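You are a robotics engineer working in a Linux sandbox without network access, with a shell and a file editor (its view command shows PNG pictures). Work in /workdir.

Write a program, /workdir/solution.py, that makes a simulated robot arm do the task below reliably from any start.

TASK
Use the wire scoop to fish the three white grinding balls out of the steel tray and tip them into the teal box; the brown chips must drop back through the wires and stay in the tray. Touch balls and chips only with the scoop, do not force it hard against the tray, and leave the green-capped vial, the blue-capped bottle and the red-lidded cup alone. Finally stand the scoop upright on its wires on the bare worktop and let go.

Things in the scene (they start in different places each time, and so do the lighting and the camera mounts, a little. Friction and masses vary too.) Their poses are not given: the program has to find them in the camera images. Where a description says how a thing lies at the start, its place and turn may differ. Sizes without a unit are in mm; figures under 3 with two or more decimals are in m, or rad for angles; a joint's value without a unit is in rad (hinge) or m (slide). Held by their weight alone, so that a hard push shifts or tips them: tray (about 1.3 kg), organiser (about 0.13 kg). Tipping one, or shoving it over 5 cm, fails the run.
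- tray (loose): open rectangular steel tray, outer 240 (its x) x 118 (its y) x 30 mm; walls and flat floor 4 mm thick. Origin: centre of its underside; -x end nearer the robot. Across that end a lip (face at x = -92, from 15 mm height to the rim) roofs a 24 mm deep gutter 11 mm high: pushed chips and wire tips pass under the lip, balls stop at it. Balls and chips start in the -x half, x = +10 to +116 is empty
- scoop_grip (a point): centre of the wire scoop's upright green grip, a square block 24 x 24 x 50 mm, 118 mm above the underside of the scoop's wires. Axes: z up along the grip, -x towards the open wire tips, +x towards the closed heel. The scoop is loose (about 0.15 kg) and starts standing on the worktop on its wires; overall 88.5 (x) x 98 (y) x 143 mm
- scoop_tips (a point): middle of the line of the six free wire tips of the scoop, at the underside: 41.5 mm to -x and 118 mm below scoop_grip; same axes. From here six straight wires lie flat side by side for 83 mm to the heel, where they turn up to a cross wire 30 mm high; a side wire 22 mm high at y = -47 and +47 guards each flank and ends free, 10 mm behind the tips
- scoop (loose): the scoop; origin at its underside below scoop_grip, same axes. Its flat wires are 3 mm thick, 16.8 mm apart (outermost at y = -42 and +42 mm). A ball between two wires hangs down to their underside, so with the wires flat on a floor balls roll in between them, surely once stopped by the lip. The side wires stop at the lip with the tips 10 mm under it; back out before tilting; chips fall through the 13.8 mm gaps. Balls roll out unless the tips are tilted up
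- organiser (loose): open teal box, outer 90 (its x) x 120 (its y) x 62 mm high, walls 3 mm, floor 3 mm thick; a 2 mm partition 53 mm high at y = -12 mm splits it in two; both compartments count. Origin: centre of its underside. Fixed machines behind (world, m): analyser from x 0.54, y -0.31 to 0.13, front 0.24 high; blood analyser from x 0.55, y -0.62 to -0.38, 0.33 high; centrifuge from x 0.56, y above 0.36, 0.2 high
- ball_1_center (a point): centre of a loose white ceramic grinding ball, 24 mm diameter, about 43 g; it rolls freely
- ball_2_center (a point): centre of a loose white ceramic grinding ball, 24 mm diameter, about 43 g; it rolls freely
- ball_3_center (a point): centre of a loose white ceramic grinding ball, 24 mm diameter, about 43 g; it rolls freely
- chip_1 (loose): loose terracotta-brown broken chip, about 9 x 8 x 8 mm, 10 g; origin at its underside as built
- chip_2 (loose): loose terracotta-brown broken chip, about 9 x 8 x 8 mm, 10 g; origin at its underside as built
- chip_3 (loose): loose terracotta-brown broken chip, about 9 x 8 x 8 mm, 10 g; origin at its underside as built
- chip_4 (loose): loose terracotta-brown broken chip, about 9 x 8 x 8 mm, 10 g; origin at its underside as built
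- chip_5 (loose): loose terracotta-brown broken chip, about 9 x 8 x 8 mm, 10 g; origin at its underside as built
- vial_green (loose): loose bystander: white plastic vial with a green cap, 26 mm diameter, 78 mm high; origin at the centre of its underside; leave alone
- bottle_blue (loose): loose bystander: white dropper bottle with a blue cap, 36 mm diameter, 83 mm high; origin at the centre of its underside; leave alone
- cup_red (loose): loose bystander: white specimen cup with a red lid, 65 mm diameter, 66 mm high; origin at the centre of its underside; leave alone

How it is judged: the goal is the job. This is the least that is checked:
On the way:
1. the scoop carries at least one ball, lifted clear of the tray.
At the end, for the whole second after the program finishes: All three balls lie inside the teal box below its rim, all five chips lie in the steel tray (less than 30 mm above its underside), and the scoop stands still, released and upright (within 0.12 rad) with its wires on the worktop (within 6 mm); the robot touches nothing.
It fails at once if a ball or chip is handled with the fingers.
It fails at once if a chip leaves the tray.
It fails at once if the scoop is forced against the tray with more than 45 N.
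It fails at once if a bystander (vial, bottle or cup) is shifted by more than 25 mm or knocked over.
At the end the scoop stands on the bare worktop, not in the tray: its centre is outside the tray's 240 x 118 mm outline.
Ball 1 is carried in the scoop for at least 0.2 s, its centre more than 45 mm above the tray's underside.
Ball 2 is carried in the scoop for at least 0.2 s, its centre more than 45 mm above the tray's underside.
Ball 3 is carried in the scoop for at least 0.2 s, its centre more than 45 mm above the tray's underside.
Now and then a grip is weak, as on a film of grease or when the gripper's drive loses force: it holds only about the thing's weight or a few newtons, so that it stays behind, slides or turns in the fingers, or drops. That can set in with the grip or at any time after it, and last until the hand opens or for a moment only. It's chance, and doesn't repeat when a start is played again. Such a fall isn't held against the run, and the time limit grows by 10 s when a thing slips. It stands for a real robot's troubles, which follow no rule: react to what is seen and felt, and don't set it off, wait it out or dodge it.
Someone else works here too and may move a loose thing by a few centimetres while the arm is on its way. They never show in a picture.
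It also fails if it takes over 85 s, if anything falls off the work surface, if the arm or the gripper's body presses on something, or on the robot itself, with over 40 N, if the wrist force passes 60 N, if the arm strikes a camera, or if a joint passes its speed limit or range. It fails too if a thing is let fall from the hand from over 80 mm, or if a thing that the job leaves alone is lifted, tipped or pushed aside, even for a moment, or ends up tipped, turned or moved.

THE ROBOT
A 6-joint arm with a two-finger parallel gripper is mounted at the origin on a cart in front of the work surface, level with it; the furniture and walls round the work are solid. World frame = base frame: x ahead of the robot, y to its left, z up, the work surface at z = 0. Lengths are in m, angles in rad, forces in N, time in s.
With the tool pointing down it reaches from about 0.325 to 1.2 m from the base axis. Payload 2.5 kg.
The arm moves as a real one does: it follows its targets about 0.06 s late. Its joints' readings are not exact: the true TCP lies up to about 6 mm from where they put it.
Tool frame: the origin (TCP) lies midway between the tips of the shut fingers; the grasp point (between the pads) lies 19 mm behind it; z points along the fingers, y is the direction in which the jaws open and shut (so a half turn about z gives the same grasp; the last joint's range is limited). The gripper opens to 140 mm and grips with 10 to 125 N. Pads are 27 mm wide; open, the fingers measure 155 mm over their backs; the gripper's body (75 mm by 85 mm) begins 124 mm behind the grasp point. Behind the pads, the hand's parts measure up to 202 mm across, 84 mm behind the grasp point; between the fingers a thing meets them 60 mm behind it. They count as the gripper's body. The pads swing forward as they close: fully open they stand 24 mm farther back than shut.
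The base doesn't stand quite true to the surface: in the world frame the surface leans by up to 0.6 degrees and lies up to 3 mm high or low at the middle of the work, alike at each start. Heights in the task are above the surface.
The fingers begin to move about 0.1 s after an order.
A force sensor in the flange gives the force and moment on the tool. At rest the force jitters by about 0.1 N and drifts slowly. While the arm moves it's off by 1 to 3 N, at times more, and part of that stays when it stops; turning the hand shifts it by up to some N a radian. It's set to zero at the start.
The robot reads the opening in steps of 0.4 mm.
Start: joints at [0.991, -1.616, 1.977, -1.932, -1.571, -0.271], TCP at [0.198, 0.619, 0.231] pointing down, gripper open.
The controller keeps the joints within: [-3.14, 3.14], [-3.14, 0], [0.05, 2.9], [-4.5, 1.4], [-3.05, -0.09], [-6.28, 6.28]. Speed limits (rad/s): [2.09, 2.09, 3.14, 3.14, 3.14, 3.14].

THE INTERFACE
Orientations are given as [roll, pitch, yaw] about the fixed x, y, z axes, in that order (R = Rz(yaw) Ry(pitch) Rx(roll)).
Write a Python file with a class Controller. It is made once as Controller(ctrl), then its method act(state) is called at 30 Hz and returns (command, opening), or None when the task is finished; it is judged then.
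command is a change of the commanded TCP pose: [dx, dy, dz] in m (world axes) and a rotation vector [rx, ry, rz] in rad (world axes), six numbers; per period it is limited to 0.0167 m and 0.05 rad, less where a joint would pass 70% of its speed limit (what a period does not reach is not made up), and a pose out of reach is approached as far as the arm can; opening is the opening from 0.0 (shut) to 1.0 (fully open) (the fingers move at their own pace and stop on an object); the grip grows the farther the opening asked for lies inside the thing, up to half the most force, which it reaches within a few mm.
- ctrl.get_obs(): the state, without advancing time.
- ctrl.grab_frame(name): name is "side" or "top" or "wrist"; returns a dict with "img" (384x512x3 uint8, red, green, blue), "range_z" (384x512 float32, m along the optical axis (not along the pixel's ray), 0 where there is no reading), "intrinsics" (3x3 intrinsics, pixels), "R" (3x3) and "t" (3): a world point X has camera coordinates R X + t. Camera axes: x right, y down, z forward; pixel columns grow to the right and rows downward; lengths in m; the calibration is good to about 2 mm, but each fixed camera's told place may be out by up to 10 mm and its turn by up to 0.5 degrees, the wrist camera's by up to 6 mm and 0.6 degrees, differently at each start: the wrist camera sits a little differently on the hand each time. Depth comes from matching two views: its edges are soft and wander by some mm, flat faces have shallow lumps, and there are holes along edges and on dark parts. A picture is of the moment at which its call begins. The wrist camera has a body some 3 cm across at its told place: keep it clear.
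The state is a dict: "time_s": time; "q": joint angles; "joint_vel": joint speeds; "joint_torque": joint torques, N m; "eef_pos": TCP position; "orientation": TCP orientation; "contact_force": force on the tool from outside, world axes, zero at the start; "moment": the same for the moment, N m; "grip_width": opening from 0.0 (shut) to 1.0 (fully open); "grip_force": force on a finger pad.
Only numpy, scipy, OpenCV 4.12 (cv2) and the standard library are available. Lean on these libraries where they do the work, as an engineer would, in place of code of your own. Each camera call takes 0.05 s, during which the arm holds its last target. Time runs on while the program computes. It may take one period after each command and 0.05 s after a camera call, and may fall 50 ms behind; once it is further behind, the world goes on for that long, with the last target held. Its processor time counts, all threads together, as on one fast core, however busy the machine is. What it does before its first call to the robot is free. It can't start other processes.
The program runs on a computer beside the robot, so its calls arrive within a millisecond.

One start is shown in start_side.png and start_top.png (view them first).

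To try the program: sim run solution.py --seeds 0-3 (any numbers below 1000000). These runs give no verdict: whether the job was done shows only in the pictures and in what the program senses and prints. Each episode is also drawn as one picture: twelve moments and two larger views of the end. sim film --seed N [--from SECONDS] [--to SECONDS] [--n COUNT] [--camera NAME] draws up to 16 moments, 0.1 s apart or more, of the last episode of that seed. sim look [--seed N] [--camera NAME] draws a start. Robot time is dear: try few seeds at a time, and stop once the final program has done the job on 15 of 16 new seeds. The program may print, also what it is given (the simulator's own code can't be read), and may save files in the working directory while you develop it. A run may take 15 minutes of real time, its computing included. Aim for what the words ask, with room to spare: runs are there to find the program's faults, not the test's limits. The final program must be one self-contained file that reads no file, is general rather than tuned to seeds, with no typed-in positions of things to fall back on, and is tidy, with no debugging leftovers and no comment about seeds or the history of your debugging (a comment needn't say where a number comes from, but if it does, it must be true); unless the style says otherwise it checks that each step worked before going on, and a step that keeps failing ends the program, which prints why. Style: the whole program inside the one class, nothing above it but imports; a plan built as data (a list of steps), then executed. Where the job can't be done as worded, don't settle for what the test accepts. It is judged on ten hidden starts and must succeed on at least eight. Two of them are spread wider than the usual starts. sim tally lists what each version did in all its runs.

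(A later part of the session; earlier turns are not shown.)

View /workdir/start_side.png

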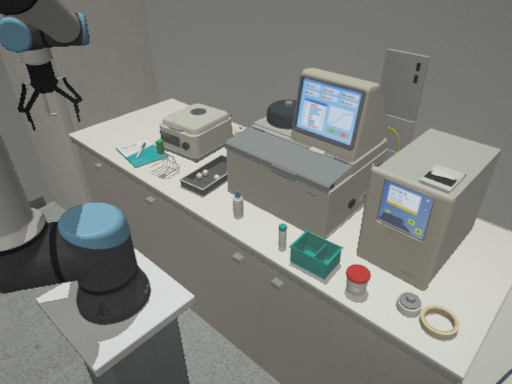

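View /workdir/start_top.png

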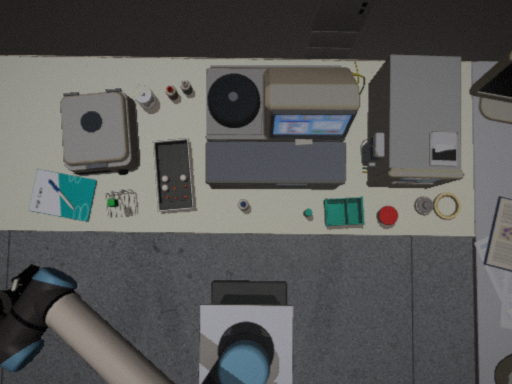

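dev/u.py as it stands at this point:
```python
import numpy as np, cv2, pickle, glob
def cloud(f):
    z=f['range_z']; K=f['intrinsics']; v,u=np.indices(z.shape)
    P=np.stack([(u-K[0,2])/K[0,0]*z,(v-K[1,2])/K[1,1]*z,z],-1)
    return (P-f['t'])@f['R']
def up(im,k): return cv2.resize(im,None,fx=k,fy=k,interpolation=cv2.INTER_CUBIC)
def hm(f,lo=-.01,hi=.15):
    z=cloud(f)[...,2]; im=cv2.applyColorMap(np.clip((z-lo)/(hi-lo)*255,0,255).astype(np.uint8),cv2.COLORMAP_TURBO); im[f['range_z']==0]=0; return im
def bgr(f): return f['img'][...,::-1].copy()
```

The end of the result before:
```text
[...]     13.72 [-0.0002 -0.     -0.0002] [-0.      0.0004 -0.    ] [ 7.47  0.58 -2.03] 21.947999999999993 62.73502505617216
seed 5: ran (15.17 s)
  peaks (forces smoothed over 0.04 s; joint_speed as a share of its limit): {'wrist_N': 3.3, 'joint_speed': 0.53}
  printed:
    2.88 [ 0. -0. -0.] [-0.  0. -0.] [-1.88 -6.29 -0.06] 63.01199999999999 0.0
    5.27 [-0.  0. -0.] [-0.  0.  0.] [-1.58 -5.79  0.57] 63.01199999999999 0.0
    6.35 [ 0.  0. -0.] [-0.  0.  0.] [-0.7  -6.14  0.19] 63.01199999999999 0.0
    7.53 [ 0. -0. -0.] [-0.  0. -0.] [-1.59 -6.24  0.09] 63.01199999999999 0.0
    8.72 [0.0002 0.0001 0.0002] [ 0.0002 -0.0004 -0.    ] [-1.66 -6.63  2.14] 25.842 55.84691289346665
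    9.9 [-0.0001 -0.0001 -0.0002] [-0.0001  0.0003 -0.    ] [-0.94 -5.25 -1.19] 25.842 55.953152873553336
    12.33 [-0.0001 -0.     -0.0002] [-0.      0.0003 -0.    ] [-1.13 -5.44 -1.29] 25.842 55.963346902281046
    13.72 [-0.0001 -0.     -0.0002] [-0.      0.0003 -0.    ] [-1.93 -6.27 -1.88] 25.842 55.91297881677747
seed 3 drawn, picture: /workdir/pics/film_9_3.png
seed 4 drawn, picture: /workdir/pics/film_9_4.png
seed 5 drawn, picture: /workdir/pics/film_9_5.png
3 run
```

```bash
cd /workdir/dev; cat > v3.py <<'E'
from u import *
D=[pickle.load(open(p,'rb')) for p in sorted(glob.glob('../data/q_*'))]
for i,d in enumerate(D):
  cv2.imwrite('../pics/q%d.png'%i,np.vstack([np.hstack([g(d[k]) for k in ks]) for ks in (('tray','s1','s2','s3'),('s4','s5','s6','s7')) for g in (bgr,hm)]))
E
python3 v3.py
```

View /workdir/pics/q1.png

View /workdir/pics/film_9_3.png

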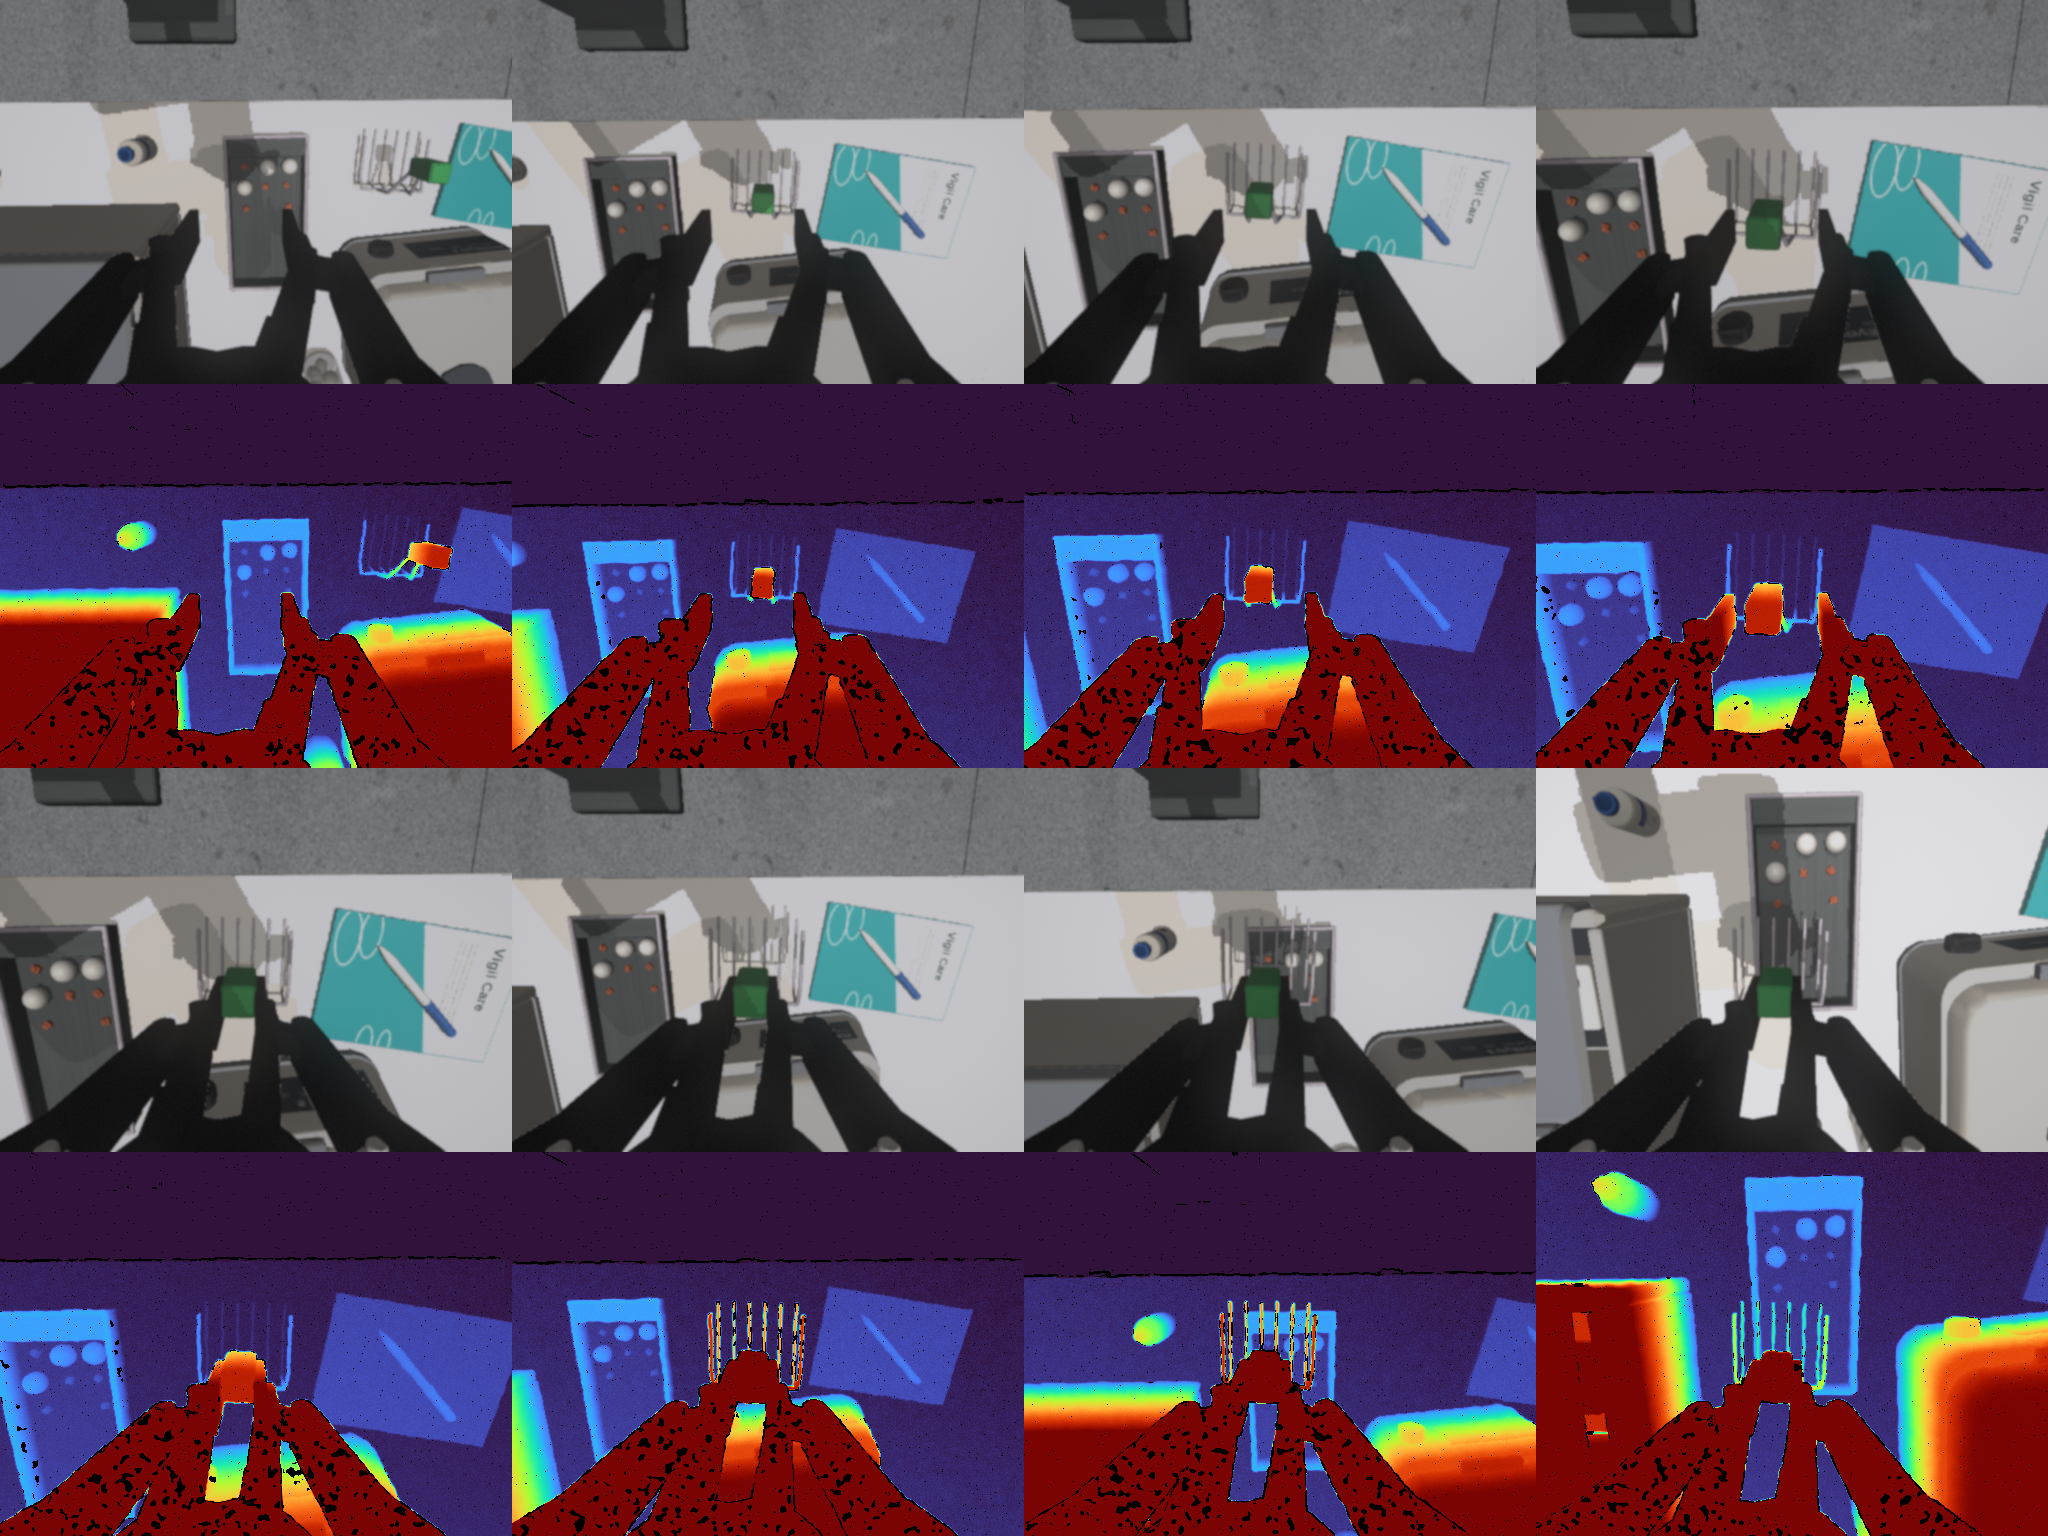

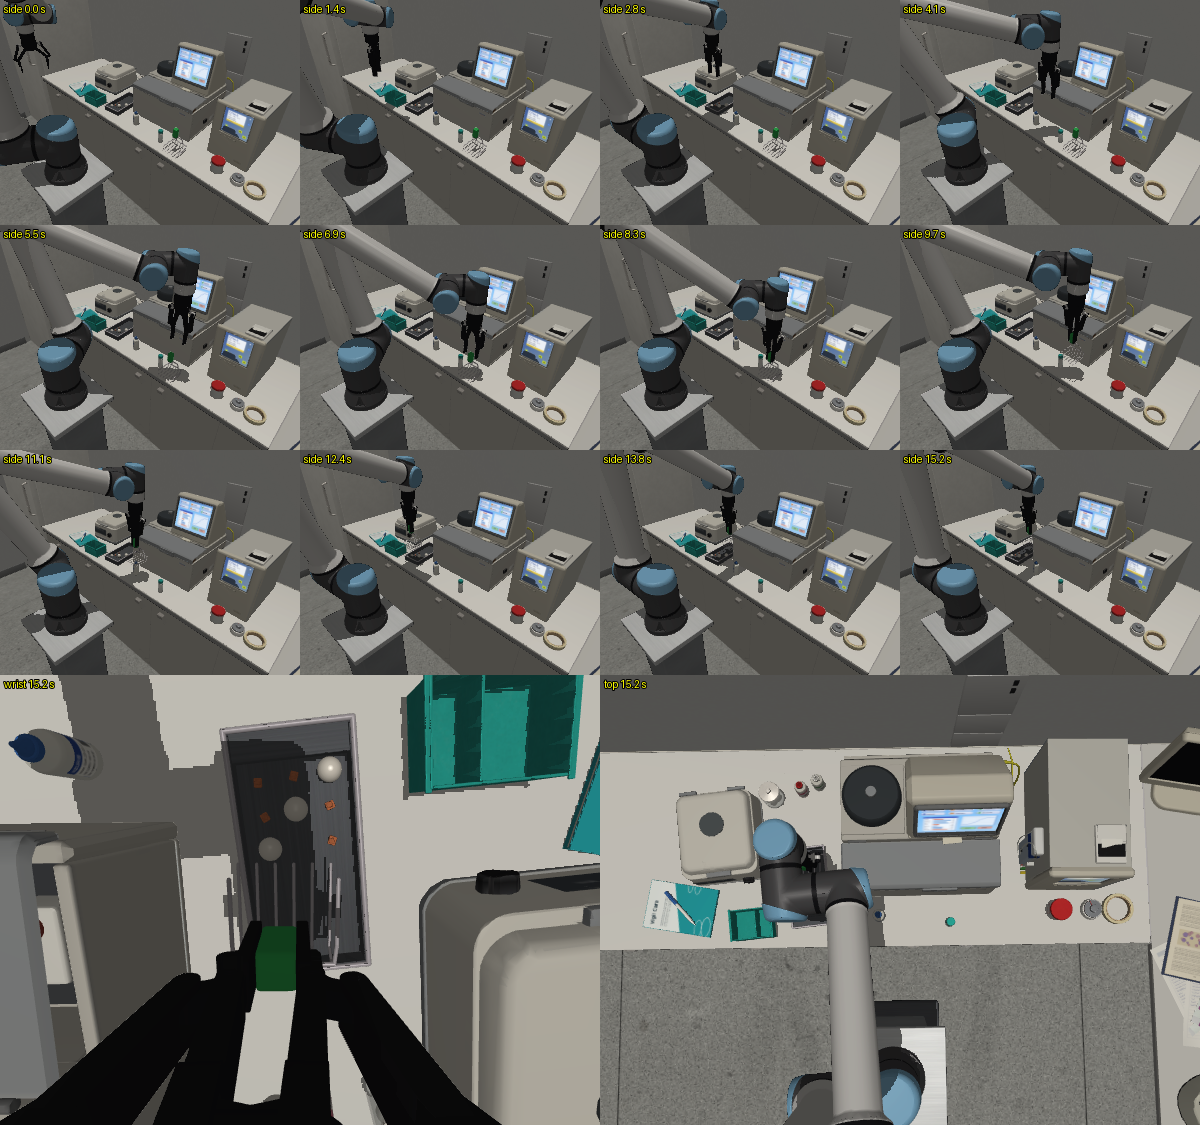

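```bash
cd /workdir/dev; cat >> u.py <<'E'
from scipy.spatial.transform import Rotation as Rot
np.set_printoptions(precision=4,suppress=True,linewidth=160)
def tool(f):
    st=f['st']; R=Rot.from_euler('xyz',st['orientation']).as_matrix(); return (cloud(f)-st['eef_pos'])@R
def scat(P,a,b,ra,rb,col=None,s=4000):
    W=int((ra[1]-ra[0])*s);H=int((rb[1]-rb[0])*s); im=np.full((H,W,3),255,np.uint8)
    for x in np.arange(np.ceil(ra[0]*100)/100,ra[1],.01): im[:,min(W-1,int((x-ra[0])*s))]=120 if abs(x)<1e-6 else 225
    for x in np.arange(np.ceil(rb[0]*100)/100,rb[1],.01): im[min(H-1,int((x-rb[0])*s))]=120 if abs(x)<1e-6 else 225
    for i,p in enumerate(P):
        cv2.circle(im,(int((p[a]-ra[0])*s),int((p[b]-rb[0])*s)),1,(0,0,0) if col is None else tuple(int(v) for v in col[i]),-1)
    return im
E
cat > v4.py <<'E'
from u import *
D=[pickle.load(open(p,'rb')) for p in sorted(glob.glob('../data/q_*'))]
rows=[]
for d in D:
  r=[]
  for k in ('s3','s5'):
    f=d[k]; P=tool(f); m=(f['range_z']>0)&(abs(P[...,0])<.06)&(abs(P[...,1])<.06)&(P[...,2]>-.08)&(P[...,2]<(.05 if k=='s3' else .13))
    c=bgr(f)[m];P=P[m]
    r+=[scat(P,1,2,(-.06,.06),(-.07,.12),c,2700),scat(P,0,2,(-.06,.06),(-.07,.12),c,2700),scat(P,1,0,(-.06,.06),(-.07,.12),c,2700)]
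  rows.append(np.hstack(r))
cv2.imwrite('../pics/a.png',np.vstack(rows))
cv2.imwrite('../pics/b.png',np.vstack([np.hstack([up(bgr(d[k])[110:280,170:330],3) for k in ('tray','s2','s3','s5')]) for d in D]))
E
python3 v4.py
```

View /workdir/pics/a.png

View /workdir/pics/b.png

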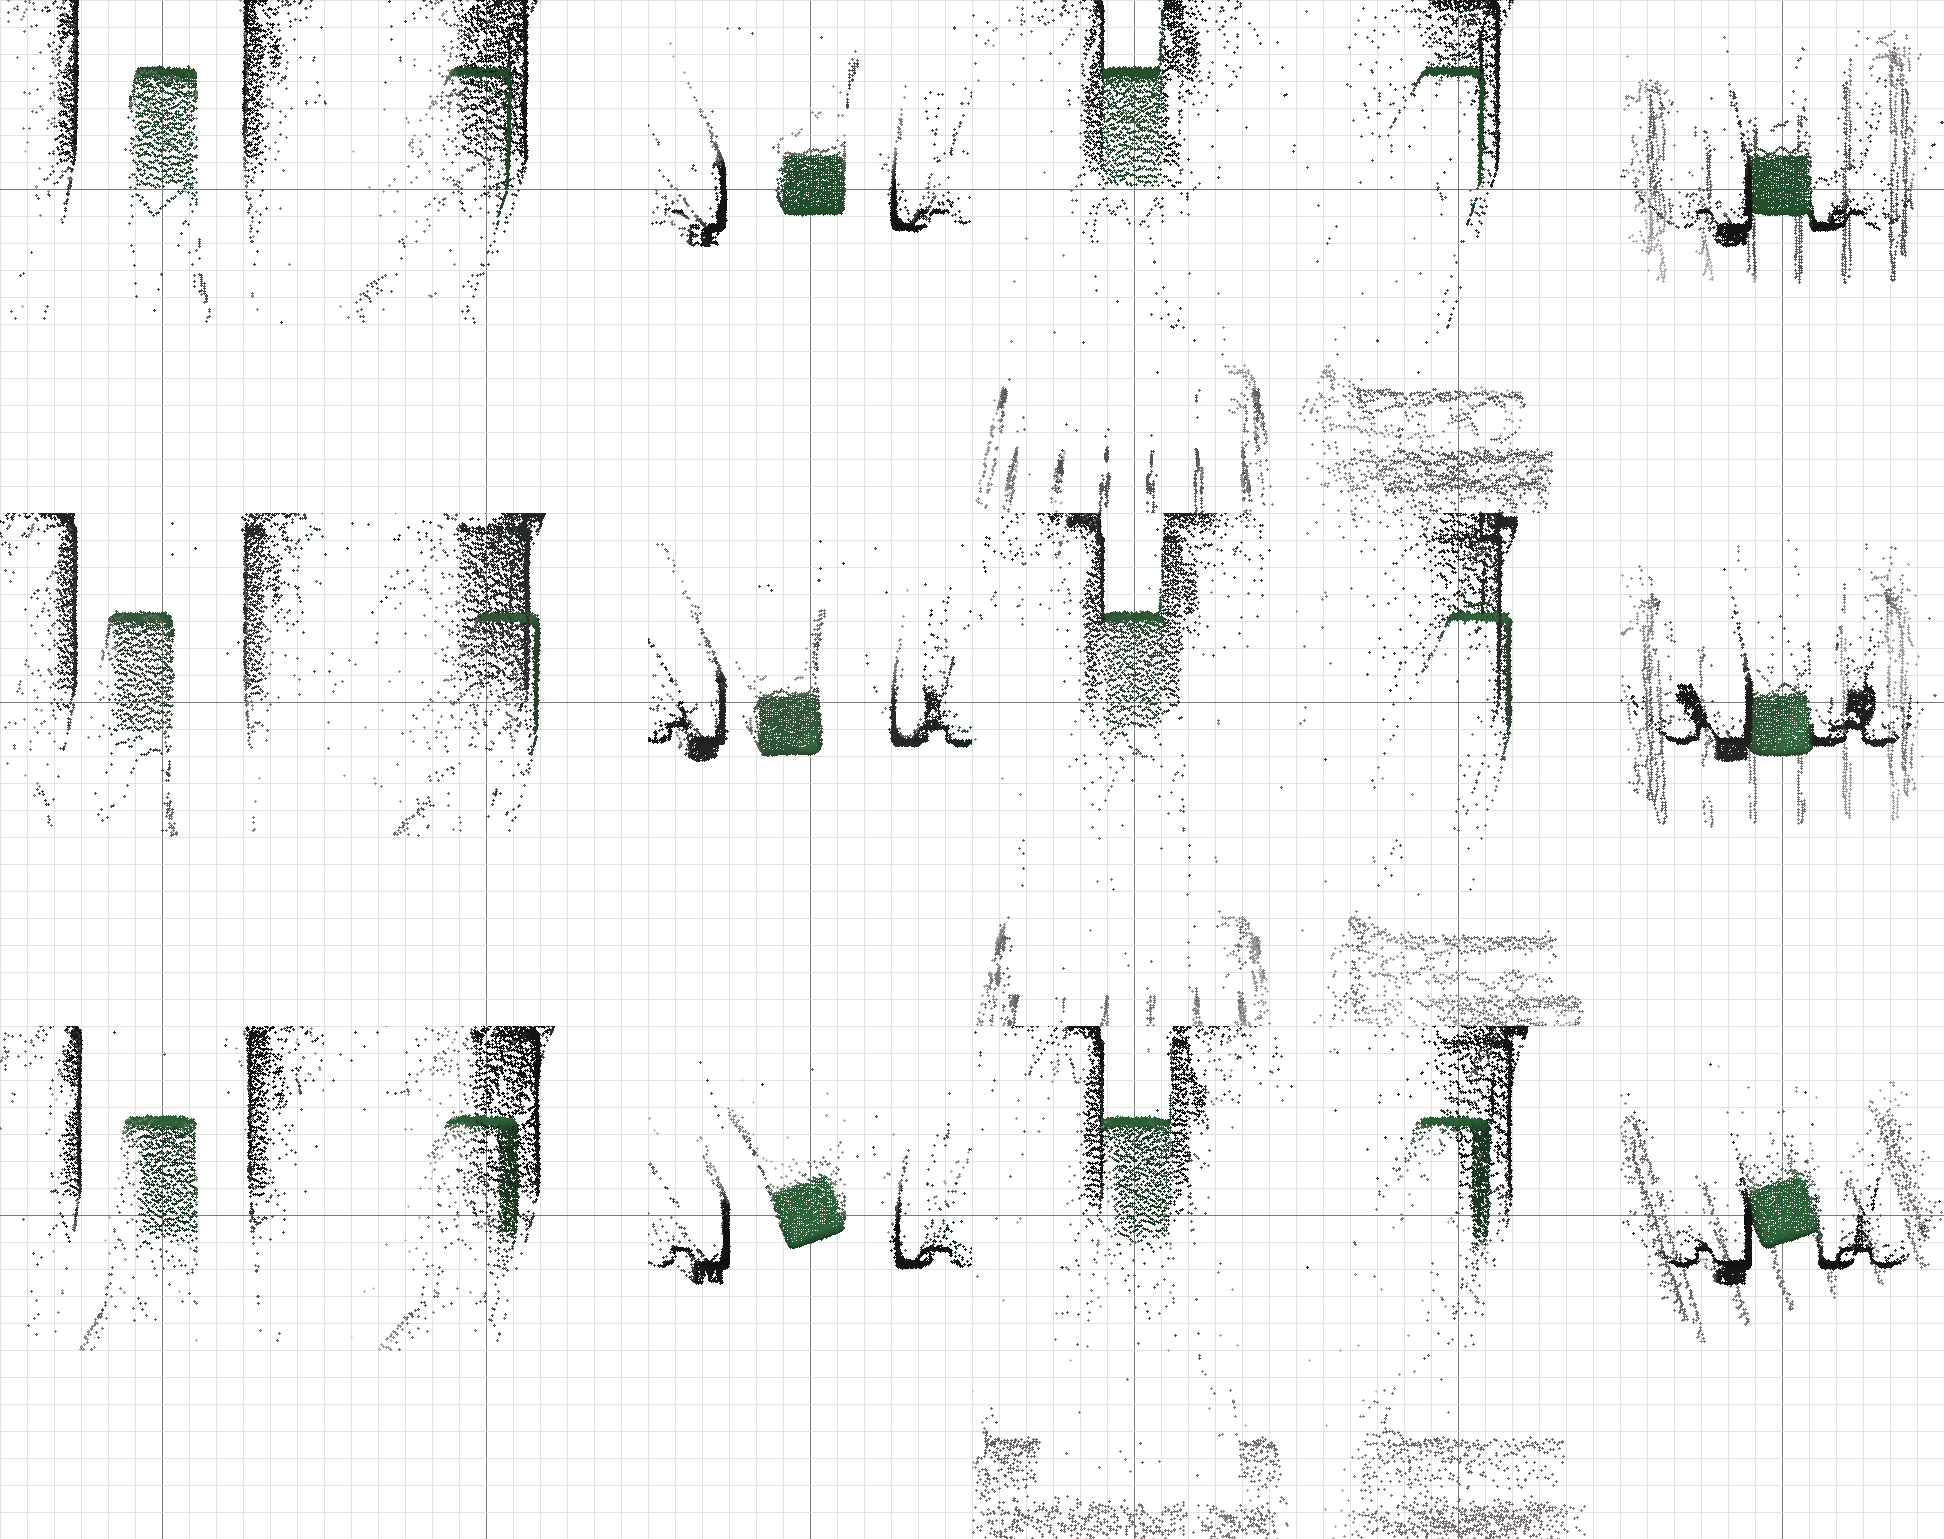

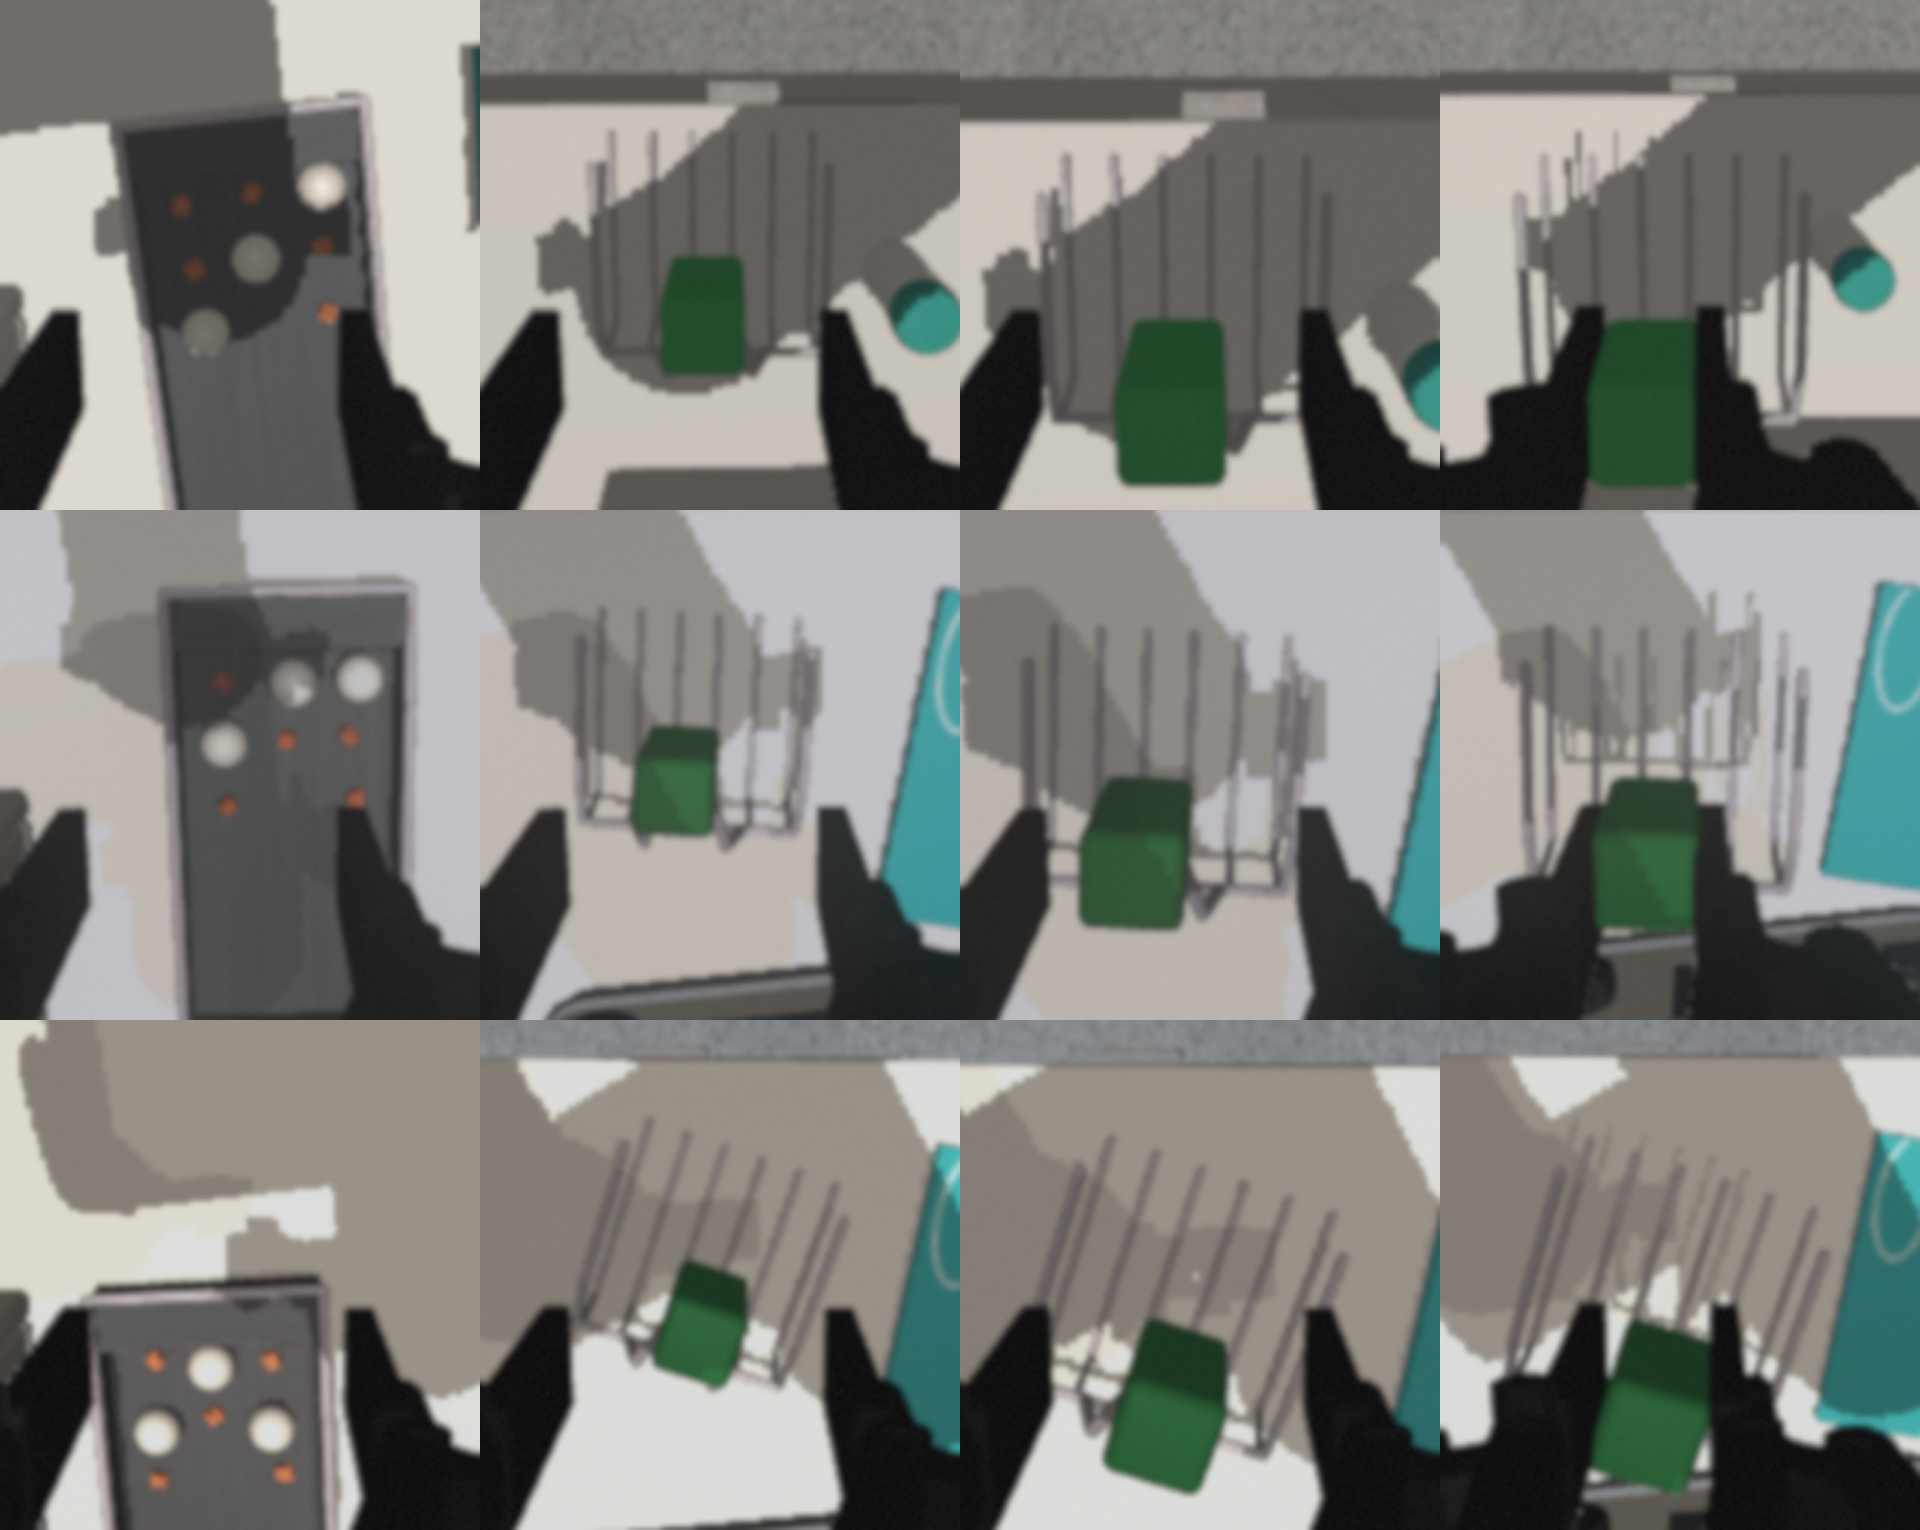

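```bash
cd /workdir; cat > solution.py <<'E'
import cv2
import numpy as np
from scipy import ndimage
from scipy.optimize import least_squares
from scipy.spatial import cKDTree
from scipy.spatial.transform import Rotation


class Controller:
    """Sifts three balls out of a tray with a wire scoop and pours them into a box.

    Poses are 4x4 matrices.  Moves are stated as poses of the scoop; `self.hold`, the
    scoop's pose in the tool frame, turns them into poses of the hand.  The hand takes
    the grip by its flanks, with the wrist camera over the wire tips, so that the scoop
    and its target are measured in one picture and calibration errors cancel.
    """

    class StepFailed(Exception):
        """A step's check did not pass."""

    class Slipped(StepFailed):
        """The scoop has moved in the fingers or has left them."""

    DT = 1 / 30

    # Scoop, in its own frame.
    TIP_X, HEEL_X = -0.0415, 0.0435
    BLOCK_Z, BLOCK_HALF = 0.118, np.array([0.012, 0.012, 0.025])
    WIRES = np.array(
        [[[-0.0415, y, 0.0015], [0.0415, y, 0.0015]] for y in np.linspace(-0.042, 0.042, 6)]
        + [[[-0.0315, y, 0.022], [0.044, y, 0.022]] for y in (-0.047, 0.047)]
        + [[[0.045, -0.047, 0.030], [0.045, 0.047, 0.030]]])

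    # Top faces of the tray and the box: centre x, centre y, half length, half width.
    TRAY_TOP = np.array([[0, -0.057, 0.12, 0.002], [0, 0.057, 0.12, 0.002],
                         [0.118, 0, 0.002, 0.059], [-0.106, 0, 0.014, 0.059]])
    BOX_TOP = np.array([[0, -0.0585, 0.045, 0.0015], [0, 0.0585, 0.045, 0.0015],
                        [-0.0435, 0, 0.0015, 0.06], [0.0435, 0, 0.0015, 0.06]])
    TRAY_FLOOR, TRAY_RIM, LIP_X, BOX_RIM = 0.004, 0.030, -0.092, 0.062

    GRIP_Z = 0.098            # height of the fingertips on the scoop
    PAD_HALF_WIDTH = 0.0135

    # ------------------------------------------------------------------ geometry

    @staticmethod
    def pose(x=0.0, y=0.0, z=0.0, yaw=0.0, pitch=0.0, roll=0.0):
        T = np.eye(4)
        T[:3, :3] = Rotation.from_euler("xyz", [roll, pitch, yaw]).as_matrix()
        T[:3, 3] = x, y, z
        return T

    @staticmethod
    def coords(T):
        """Inverse of pose(); the yaw is cut so that the last joint stays in range."""
        roll, pitch, yaw = Rotation.from_matrix(T[:3, :3]).as_euler("xyz")
        return np.r_[T[:3, 3], yaw - 2 * np.pi * (yaw > np.pi / 2), pitch, roll]

    @staticmethod
    def local(T, points):
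        return (points - T[:3, 3]) @ T[:3, :3]

    @staticmethod
    def thin(points, count):
        return points[::max(1, len(points) // count)]

    @staticmethod
    def face_distance(faces, xy):
        """Signed distance of points from the nearest of some rectangles."""
        d = np.abs(xy[:, None] - faces[:, :2]) - faces[:, 2:]
        return (np.linalg.norm(np.maximum(d, 0), axis=2) + np.minimum(d.max(2), 0)).min(1)

    # ---------------------------------------------------------------- perception

    def make_view(self, frame, tool, shift):
        """World points, colours and the worktop plane of one picture."""
        depth, K = frame["range_z"], frame["intrinsics"]
        camera = np.eye(4)
        camera[:3, :3] = frame["R"].T
        camera[:3, 3] = -frame["R"].T @ frame["t"] + shift
        rows, cols = np.nonzero(depth > 0)
        z = depth[rows, cols]
        rays = np.c_[(cols - K[0, 2]) / K[0, 0], (rows - K[1, 2]) / K[1, 1], np.ones(len(z))]
        points = (rays * z[:, None]) @ camera[:3, :3].T + camera[:3, 3]
        keep = points[:, 2] > -0.04
        hsv = cv2.cvtColor(frame["img"], cv2.COLOR_RGB2HSV)[rows[keep], cols[keep]]
        hue, sat = hsv[:, 0], hsv[:, 1]
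        points = points[keep]
        noise = 0.0012 if tool is not None else 0.006
        plane = self.fit_worktop(points[(np.abs(points[:, 2]) < 0.025) & (sat < 90)], noise)
        return {"points": points, "camera": camera, "tool": tool, "plane": plane, "focal": K[0, 0],
                "height": points[:, 2] - points[:, :2] @ plane[:2] - plane[2],
                "green": (hue > 48) & (hue < 76) & (sat > 75),
                "teal": (hue >= 76) & (hue < 100) & (sat > 120),
                "brown": (hue < 16) & (sat > 110), "grey": sat < 90, "value": hsv[:, 2]}

    def fit_worktop(self, points, noise):
        """The dominant near-level plane z = a x + b y + c, by RANSAC."""
        if len(points) < 500:
            raise self.StepFailed("the worktop is not in view")
        points = self.thin(points, 2000)
        A, z = np.c_[points[:, :2], np.ones(len(points))], points[:, 2]
        picks = np.random.default_rng(0).integers(len(points), size=(80, 3))
        planes = np.einsum("nij,nj->ni", np.linalg.pinv(A[picks]), z[picks])
        plane = planes[(np.abs(A @ planes.T - z[:, None]) < noise).sum(0).argmax()]
        for _ in range(4):
            near = np.abs(A @ plane - z) < 1.5 * noise
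            plane = np.linalg.lstsq(A[near], z[near], rcond=None)[0]
        return plane

    def on_worktop(self, view, x, y, yaw):
        a, b, c = view["plane"]
        return self.pose(x, y, a * x + b * y + c, 0, -a, b) @ self.pose(yaw=yaw)

    def search_rim(self, xy, faces, yaws):
        """Coarse x, y, yaw of a rim among points, by template matching."""
        cell, half = 0.004, 36
        if len(xy) < 30:
            raise self.StepFailed("no rim in view")
        corner = xy.min(0) - 0.15
        index = ((xy - corner) / cell).astype(int)
        grid = np.zeros(index.max(0) + 38, np.float32)
        grid[index[:, 0], index[:, 1]] = 1
        offsets = (np.indices((2 * half + 1,) * 2).reshape(2, -1).T - half) * cell
        d = self.face_distance(faces, offsets).reshape(2 * half + 1, -1)
        template = np.where(d < 0.005, 1, np.where(d < 0.016, -0.2, 0)).astype(np.float32)
        best = []
        for yaw in yaws:
            turn = cv2.getRotationMatrix2D((half, half), np.degrees(yaw), 1)
            score = cv2.matchTemplate(grid, cv2.warpAffine(template, turn, template.shape), cv2.TM_CCORR)
            _, peak, _, (j, i) = cv2.minMaxLoc(score)
            best.append((peak, *(corner + (np.array([i, j]) + half + 0.5) * cell), yaw))
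        return np.array(max(best)[1:])

    def fit_rim(self, view, mask, faces, guess, name):
        """Pose of the tray or the box, from wrist-camera points at the height of its rim."""
        x, y, _, yaw = self.coords(guess)[:4]
        xy = view["points"][mask, :2]
        xy = xy[np.linalg.norm(xy - [x, y], axis=1) < np.abs(faces).max() + 0.09]
        start = self.search_rim(xy, faces, yaw + np.linspace(-0.3, 0.3, 11))
        core = faces - [0, 0, 0.0015, 0.0015]

        def misfit(p, xy):
            c, s = np.cos(p[2]), np.sin(p[2])
            return np.maximum(self.face_distance(core, (xy - p[:2]) @ [[c, -s], [s, c]]), 0)

        xy = self.thin(xy[misfit(start, xy) < 0.008], 1200)
        fit = least_squares(misfit, start, args=(xy,), loss="cauchy", f_scale=0.002,
                            x_scale=[1, 1, 10], max_nfev=25)
        if (fit.fun < 0.003).sum() < 200:
            raise self.StepFailed(f"the {name} is not where it was expected")
        found = self.on_worktop(view, *fit.x)
        # The rim stands above the origin along the worktop's normal, not along world z.
        found[:2, 3] -= found[:2, 2] * view["height"][mask].mean()
        return found

    def off_scoop(self, view):
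        """Mask of the points that do not lie on the scoop in the hand."""
        p = self.local(view["tool"] @ self.hold, view["points"])
        return (np.abs(p[:, 0]) > 0.05) | (np.abs(p[:, 1]) > 0.051) | (p[:, 2] < -0.01)

    def find_tray(self, view):
        mask = (np.abs(view["height"] - self.TRAY_RIM) < 0.004) & view["grey"] & self.off_scoop(view)
        self.tray = self.fit_rim(view, mask, self.TRAY_TOP, self.tray, "tray")

    def find_box(self, view):
        mask = (np.abs(view["height"] - self.BOX_RIM + 0.001) < 0.005) & view["teal"]
        self.box = self.fit_rim(view, mask, self.BOX_TOP, self.box, "box")

    def find_balls(self, view, holder, low, high):
        """Centres (x, y in the holder's frame) of the balls on its floor between two corners."""
        p = self.local(holder, view["points"][view["grey"] & (view["height"] < 0.035)])
        caps = p[(p[:, 2] > 0.02) & (p[:, :2] > low).all(1) & (p[:, :2] < high).all(1), :2]
        pixel = (view["camera"][2, 3] - holder[2, 3] - 0.025) / view["focal"]
        full = np.pi * (0.009 / pixel) ** 2
        balls = []
        while len(caps):
            support = cKDTree(caps).query_ball_point(caps, 0.009, return_length=True)
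            if support.max() < 0.45 * full:
                break
            centre = caps[np.linalg.norm(caps - caps[support.argmax()], axis=1) < 0.012].mean(0)
            balls.append(centre)
            caps = caps[np.linalg.norm(caps - centre, axis=1) > 0.014]
        return np.reshape(balls, (-1, 2))

    def block_points(self, view):
        """The densest block-sized clump of green points."""
        green = view["points"][view["green"] & (view["height"] > 0.008)]
        if len(green) < 15:
            raise self.StepFailed("the scoop's grip is not in view")
        sample = self.thin(green, 200)
        support = cKDTree(sample).query_ball_point(sample, 0.025, return_length=True)
        return green[np.linalg.norm(green - sample[support.argmax()], axis=1) < 0.055]

    def block_misfit(self, scoop, points):
        d = np.abs(self.local(scoop, points) - [0, 0, self.BLOCK_Z]) - self.BLOCK_HALF
        return np.linalg.norm(np.maximum(d, 0), axis=1) + np.minimum(d.max(1), 0)

    def wire_misfit(self, view, scoop, points):
        """How far the points' lines of sight miss the wires (a thin wire's depth is blurred)."""
        seen = self.local(view["camera"], points)
        ends = self.local(view["camera"], self.WIRES @ scoop[:3, :3].T + scoop[:3, 3])
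        ends = ends[..., :2] / ends[..., 2:]
        along = ends[:, 1] - ends[:, 0]
        offset = (seen[:, :2] / seen[:, 2:])[:, None] - ends[:, 0]
        share = np.clip((offset * along).sum(2) / (along ** 2).sum(1), 0, 1)
        return np.linalg.norm(offset - share[..., None] * along, axis=2).min(1) * seen[:, 2]

    def wire_points(self, view, scoop):
        p = self.local(scoop, view["points"])
        return self.thin(view["points"][
            (np.abs(p[:, :2]) < 0.062).all(1) & (p[:, 2] > -0.012) & (p[:, 2] < 0.034)
            & (view["height"] > 0.009) & view["grey"]], 350)

    def fit_scoop(self, view, guess, block, free):
        """Refines the coordinates `free` of the scoop's pose on its block and its wires."""
        block, wires = self.thin(block, 400), self.wire_points(view, guess)
        pivot = self.pose(z=self.BLOCK_Z)
        before, after = guess @ pivot, np.linalg.inv(pivot)

        def moved(values):
            change = np.zeros(6)
            change[free] = values
            return before @ self.pose(*change) @ after

        def misfit(values):
            scoop = moved(values)
            return np.r_[self.block_misfit(scoop, block), self.wire_misfit(view, scoop, wires)]

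        fit = least_squares(misfit, np.zeros(len(free)), loss="cauchy", f_scale=0.0012,
                            x_scale=np.array([1, 1, 1, 20, 20, 20])[free], max_nfev=15)
        return moved(fit.x), np.median(np.abs(fit.fun[:len(block)]))

    def find_standing_scoop(self, view):
        block = self.block_points(view)
        top_z = np.percentile(block[:, 2], 80)
        top = block[block[:, 2] > top_z - 0.003]
        (x, y), _, angle = cv2.minAreaRect(top[:, :2].astype(np.float32))
        guesses = []
        for quarter in range(4):
            guess = self.on_worktop(view, x, y, np.radians(angle) + quarter * np.pi / 2)
            guess[:2, 3] -= guess[:2, 2] * (self.BLOCK_Z + self.BLOCK_HALF[2])
            guess[2, 3] = top_z - self.BLOCK_Z - self.BLOCK_HALF[2]
            guesses.append(guess)
        wires = self.wire_points(view, guesses[0])
        guess = max(guesses, key=lambda g: (self.wire_misfit(view, g, wires) < 0.003).sum())
        return self.fit_scoop(view, guess, block, [0, 1, 2, 3])

    def pad_offset(self, view):
        """Where the open pads are seen (x, y in the tool frame) less where they are."""
        p = self.local(view["tool"], view["points"])
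        p = p[(p[:, 2] > -0.045) & (p[:, 2] < -0.015) & (np.abs(p[:, :2]) < [0.03, 0.055]).all(1)]
        pads = [p[p[:, 1] * side > 0] for side in (-1, 1)]
        if min(map(len, pads)) < 50:
            raise self.StepFailed("the fingers are not in view")
        front = np.mean([np.percentile(pad[:, 0], 85) for pad in pads])
        middle = (np.percentile(pads[0][:, 1], 85) + np.percentile(pads[1][:, 1], 15)) / 2
        return np.array([front - self.PAD_HALF_WIDTH, middle, 0])
E
cd dev; cat > t1.py <<'E'
from u import *
import sys,time; sys.path.insert(0,'..')
from solution import Controller as C
cv2.setNumThreads(1)
c=C()
def T(st): return c.pose(*st['eef_pos'],*st['orientation'][::-1])
def show(T): v=c.coords(T); return np.r_[v[:3]*1000,np.degrees(v[3:])].round(2)
FL=np.diag([-1.,1,-1,1])
for p in sorted(glob.glob('../data/p_*')):
    d=pickle.load(open(p,'rb')); t=time.process_time(); v=c.make_view(d['top'],None,0); h=v['height'];P=v['points']
    roi=(P[:,0]>.3)&(P[:,0]<.9)&(abs(P[:,1])<.7)
    print(c.search_rim(P[roi&(h>.013)&(h<.04)&v['grey'],:2],c.TRAY_TOP,np.arange(-.8,.81,.08)),c.search_rim(P[roi&(h>.025)&(h<.07)&v['teal'],:2],c.BOX_TOP,np.arange(-1.5,1.6,.12)),np.median(c.block_points(v),0),time.process_time()-t)
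for p in sorted(glob.glob('../data/q_*')):
    d=pickle.load(open(p,'rb')); print(p)
    c.hold=FL@c.pose(z=-.105)
    for k in 'tray s1 s2 s3 s4 s5 s6 s7'.split():
        t=time.process_time();f=d[k]; v=c.make_view(f,T(f['st']),0); print(k,'plane',v['plane'],(v['height'][abs(v['height'])<.002]).std().round(5),round(time.process_time()-t,3));t=time.process_time()
        if k in('tray','s1'): print('   pad',c.pad_offset(v))
        if k in('s1','s2','s3','s4'):
            S,e=c.find_standing_scoop(v); print('   scoop',show(S),e,'h',(S[2,3]-v['plane']@[S[0,3],S[1,3],1])*1000,round(time.process_time()-t,3))
        if k=='s4': c.hold=np.linalg.inv(v['tool'])@S; print('   hold0',show(FL@c.hold))
        if k in('s4','s5','s6','s7'):
            t=time.process_time()
            S,e=c.fit_scoop(v,v['tool']@c.hold,c.block_points(v),list(range(6))); print('   hold ',show(FL@np.linalg.inv(v['tool'])@S),e,round(time.process_time()-t,3))
        if k in('tray','s6','s7'):
            t=time.process_time();c.tray=c.pose(.58,.24); c.find_tray(v); print('   tray',show(c.tray),c.find_balls(v,c.tray,[-.089,-.052],[.113,.052]).round(3).tolist(),round(time.process_time()-t,3))
E
OMP_NUM_THREADS=1 python3 t1.py
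```

```text
[0.5783 0.2447 0.08  ] [0.4656 0.4088 0.06  ] [ 0.4609 -0.2843  0.1352] 0.04914185799999998
[ 0.5695  0.2503 -0.    ] [ 0.5185  0.4504 -0.06  ] [ 0.4681 -0.4039  0.1428] 0.042200495999999976
[0.5389 0.2559 0.16  ] [ 0.4575 -0.335   0.06  ] [0.4774 0.4089 0.1271] 0.049271838999999984
[ 0.567   0.2441 -0.    ] [ 0.4822  0.4465 -0.18  ] [ 0.4538 -0.2572  0.1391] 0.04103430500000005
[ 0.6663  0.2253 -0.    ] [ 0.4747 -0.3786 -0.06  ] [0.4726 0.4579 0.1207] 0.04482670799999999
[ 0.5627  0.2685 -0.    ] [ 0.453 -0.28  -0.06 ] [0.4758 0.4534 0.1129] 0.04404630700000001
../data/q_1799213186850.pkl
tray plane [ 0.0119 -0.0084 -0.0007] 0.00084 0.019
   pad [ 0.0013 -0.0006  0.    ]
   tray [581.47 252.67   4.06   5.85  -0.63  -0.55] [[-0.079, 0.035], [-0.047, -0.001], [-0.01, -0.03]] 0.025
s1 plane [ 0.0124 -0.0153 -0.0039] 0.00081 0.011
   pad [ 0.0011 -0.0007  0.    ]
   scoop [ 452.24 -257.1     5.44   -0.22   -0.72   -0.88] 0.00044003532408804294 h -0.25272737741219387 0.029
s2 plane [ 0.0121 -0.0151 -0.0035] 0.00077 0.01
   scoop [ 451.75 -256.77    5.48    0.06   -0.69   -0.86] 0.0003962085999890154 h -0.367548897322224 0.027
s3 plane [ 0.0119 -0.0152 -0.0037] 0.00072 0.012
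   scoop [ 451.38 -256.65    5.31    0.56   -0.67   -0.88] 0.0003229711309388275 h -0.28104273322490314 0.023
s4 plane [ 0.0122 -0.015  -0.0038] 0.00072 0.011
   scoop [ 451.53 -257.61    5.63    0.1    -0.7    -0.86] 0.0003037920266229441 h 0.07967265915012708 0.023
   hold0 [  5.04  -2.   -99.53   0.1   -0.69  -0.85]
   hold  [  5.12  -2.11 -99.51   0.11  -0.72  -1.1 ] 0.00029915711525204704 0.017
s5 plane [ 0.0132 -0.0151 -0.0038] 0.0008 0.01
   hold  [  5.42  -1.76 -99.41   0.15  -0.95  -0.93] 0.0003346171378744607 0.025
s6 plane [ 0.0112 -0.0082 -0.0002] 0.00082 0.011
   hold  [  5.88  -1.71 -99.44  -0.22  -1.13  -0.88] 0.000333263539834254 0.023
   tray [580.91 253.22   4.21   5.63  -0.59  -0.53] [[-0.081, 0.032]] 0.029
s7 plane [ 0.0117 -0.0084 -0.0018] 0.00079 0.015
   hold  [  5.53  -1.72 -99.46  -0.1   -0.96  -0.81] 0.0003407525433498709 0.036
   tray [581.4  253.43   2.85   6.11  -0.61  -0.55] [[-0.078, 0.035], [-0.045, -0.0], [-0.009, -0.03]] 0.031
../data/q_1799213188064.pkl
tray plane [ 0.0118 -0.0054 -0.0102] 0.00084 0.011
   pad [ 0.0018 -0.0007  0.    ]
   tray [567.81 264.82  -4.93   0.78  -0.67  -0.32] [[-0.076, 0.035], [-0.073, 0.002], [-0.044, -0.033]] 0.026
s1 plane [ 0.0099 -0.0037 -0.0098] 0.00082 0.01
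   pad [ 0.0016 -0.0006  0.    ]
   scoop [481.27 453.99  -6.52  -2.91  -0.58  -0.18] 0.0004680984736563018 h 0.18439174118848634 0.031
s2 plane [ 0.01   -0.0037 -0.0099] 0.00077 0.01
   scoop [480.83 453.95  -6.56  -3.45  -0.58  -0.18] 0.0004292719913511359 h 0.2641867421449041 0.022
s3 plane [ 0.0104 -0.004  -0.01  ] 0.00074 0.01
   scoop [480.54 453.61  -6.61  -3.55  -0.61  -0.19] 0.00032106577562186073 h 0.18428049420983386 0.023
s4 plane [ 0.0098 -0.0037 -0.0098] 0.00073 0.01
   scoop [480.56 460.91  -6.31  -1.54  -0.57  -0.2 ] 0.0003541327549854492 h 0.5164682081867499 0.024
   hold0 [  -5.55   -2.   -111.36   -1.53   -0.56   -0.2 ]
   hold  [  -4.95   -1.91 -111.35   -1.18   -0.84   -0.2 ] 0.00036316230001234157 0.018
s5 plane [ 0.0103 -0.0038 -0.0101] 0.00081 0.01
   hold  [  -5.75   -2.25 -111.39   -1.5    -0.5    -0.08] 0.0004175223140186271 0.027
s6 plane [ 0.0122 -0.0056 -0.01  ] 0.00081 0.01
   hold  [  -6.26   -2.29 -111.29   -1.61   -0.32   -0.09] 0.00034882942183544 0.016
   tray [567.27 265.53  -4.62   0.41  -0.69  -0.33] [[-0.075, 0.038], [-0.074, 0.002]] 0.025
s7 plane [ 0.0121 -0.0058 -0.0112] 0.00078 0.013
   hold  [  -5.72   -2.27 -111.35   -0.99   -0.57   -0.49] 0.0003543671440381993 0.02
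   tray [567.33 265.14  -5.86   1.35  -0.68  -0.35] [[-0.074, 0.034], [-0.072, 0.002], [-0.042, -0.033]] 0.03
../data/q_1799213188078.pkl
tray plane [ 0.0087 -0.0031 -0.0037] 0.00084 0.011
   pad [0.0055 0.0009 0.    ]
   tray [660.57 228.07   1.35   2.19  -0.49  -0.19] [[-0.042, 0.029], [-0.043, -0.03], [-0.078, -0.001]] 0.03
s1 plane [ 0.007  -0.0013 -0.0042] 0.00081 0.012
   pad [0.0054 0.0008 0.    ]
   scoop [468.33 465.07  -2.35 -18.51  -0.4    0.06] 0.00040199263197424756 h -0.8360044291634448 0.03
s2 plane [ 0.0071 -0.0011 -0.0048] 0.00077 0.01
   scoop [467.8  465.21  -2.75 -18.29  -0.4    0.07] 0.0003835913912302799 h -0.7898598187994527 0.025
s3 plane [ 0.0067 -0.001  -0.0051] 0.00073 0.011
   scoop [467.63 464.91  -3.19 -19.59  -0.38   0.07] 0.0003160598756331741 h -0.7972333396432073 0.024
s4 plane [ 0.0069 -0.0011 -0.0051] 0.00073 0.01
   scoop [468.04 466.18  -3.1  -17.36  -0.39   0.05] 0.00033299166916111317 h -0.6756617805640753 0.031
   hold0 [   3.9    -0.01 -108.29  -17.36   -0.38    0.04]
   hold  [   6.54   -0.95 -108.24  -17.57   -1.7    -0.15] 0.0003938382074545124 0.043
s5 plane [ 0.0067 -0.001  -0.0042] 0.0008 0.01
   hold  [   5.26   -0.64 -108.43  -17.43   -1.08   -0.23] 0.00034156445374767044 0.026
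s6 plane [ 0.0086 -0.0031 -0.0038] 0.0008 0.01
   hold  [   4.59   -0.37 -108.37  -17.26   -0.73   -0.15] 0.00042702007456348577 0.022
Traceback (most recent call last):
  File "/workdir/dev/t1.py", line 26, in <module>
    t=time.process_time();c.tray=c.pose(.58,.24); c.find_tray(v); print('   tray',show(c.tray),c.find_balls(v,c.tray,[-.089,-.052],[.113,.052]).round(3).tolist(),round(time.process_time()-t,3))
                                                  ~~~~~~~~~~~^^^
  File "/workdir/dev/../solution.py", line 164, in find_tray
    self.tray = self.fit_rim(view, mask, self.TRAY_TOP, self.tray, "tray")
                ~~~~~~~~~~~~^^^^^^^^^^^^^^^^^^^^^^^^^^^^^^^^^^^^^^^^^^^^^^
  File "/workdir/dev/../solution.py", line 151, in fit_rim
    raise self.StepFailed(f"the {name} is not where it was expected")
solution.Controller.StepFailed: the tray is not where it was expected
```

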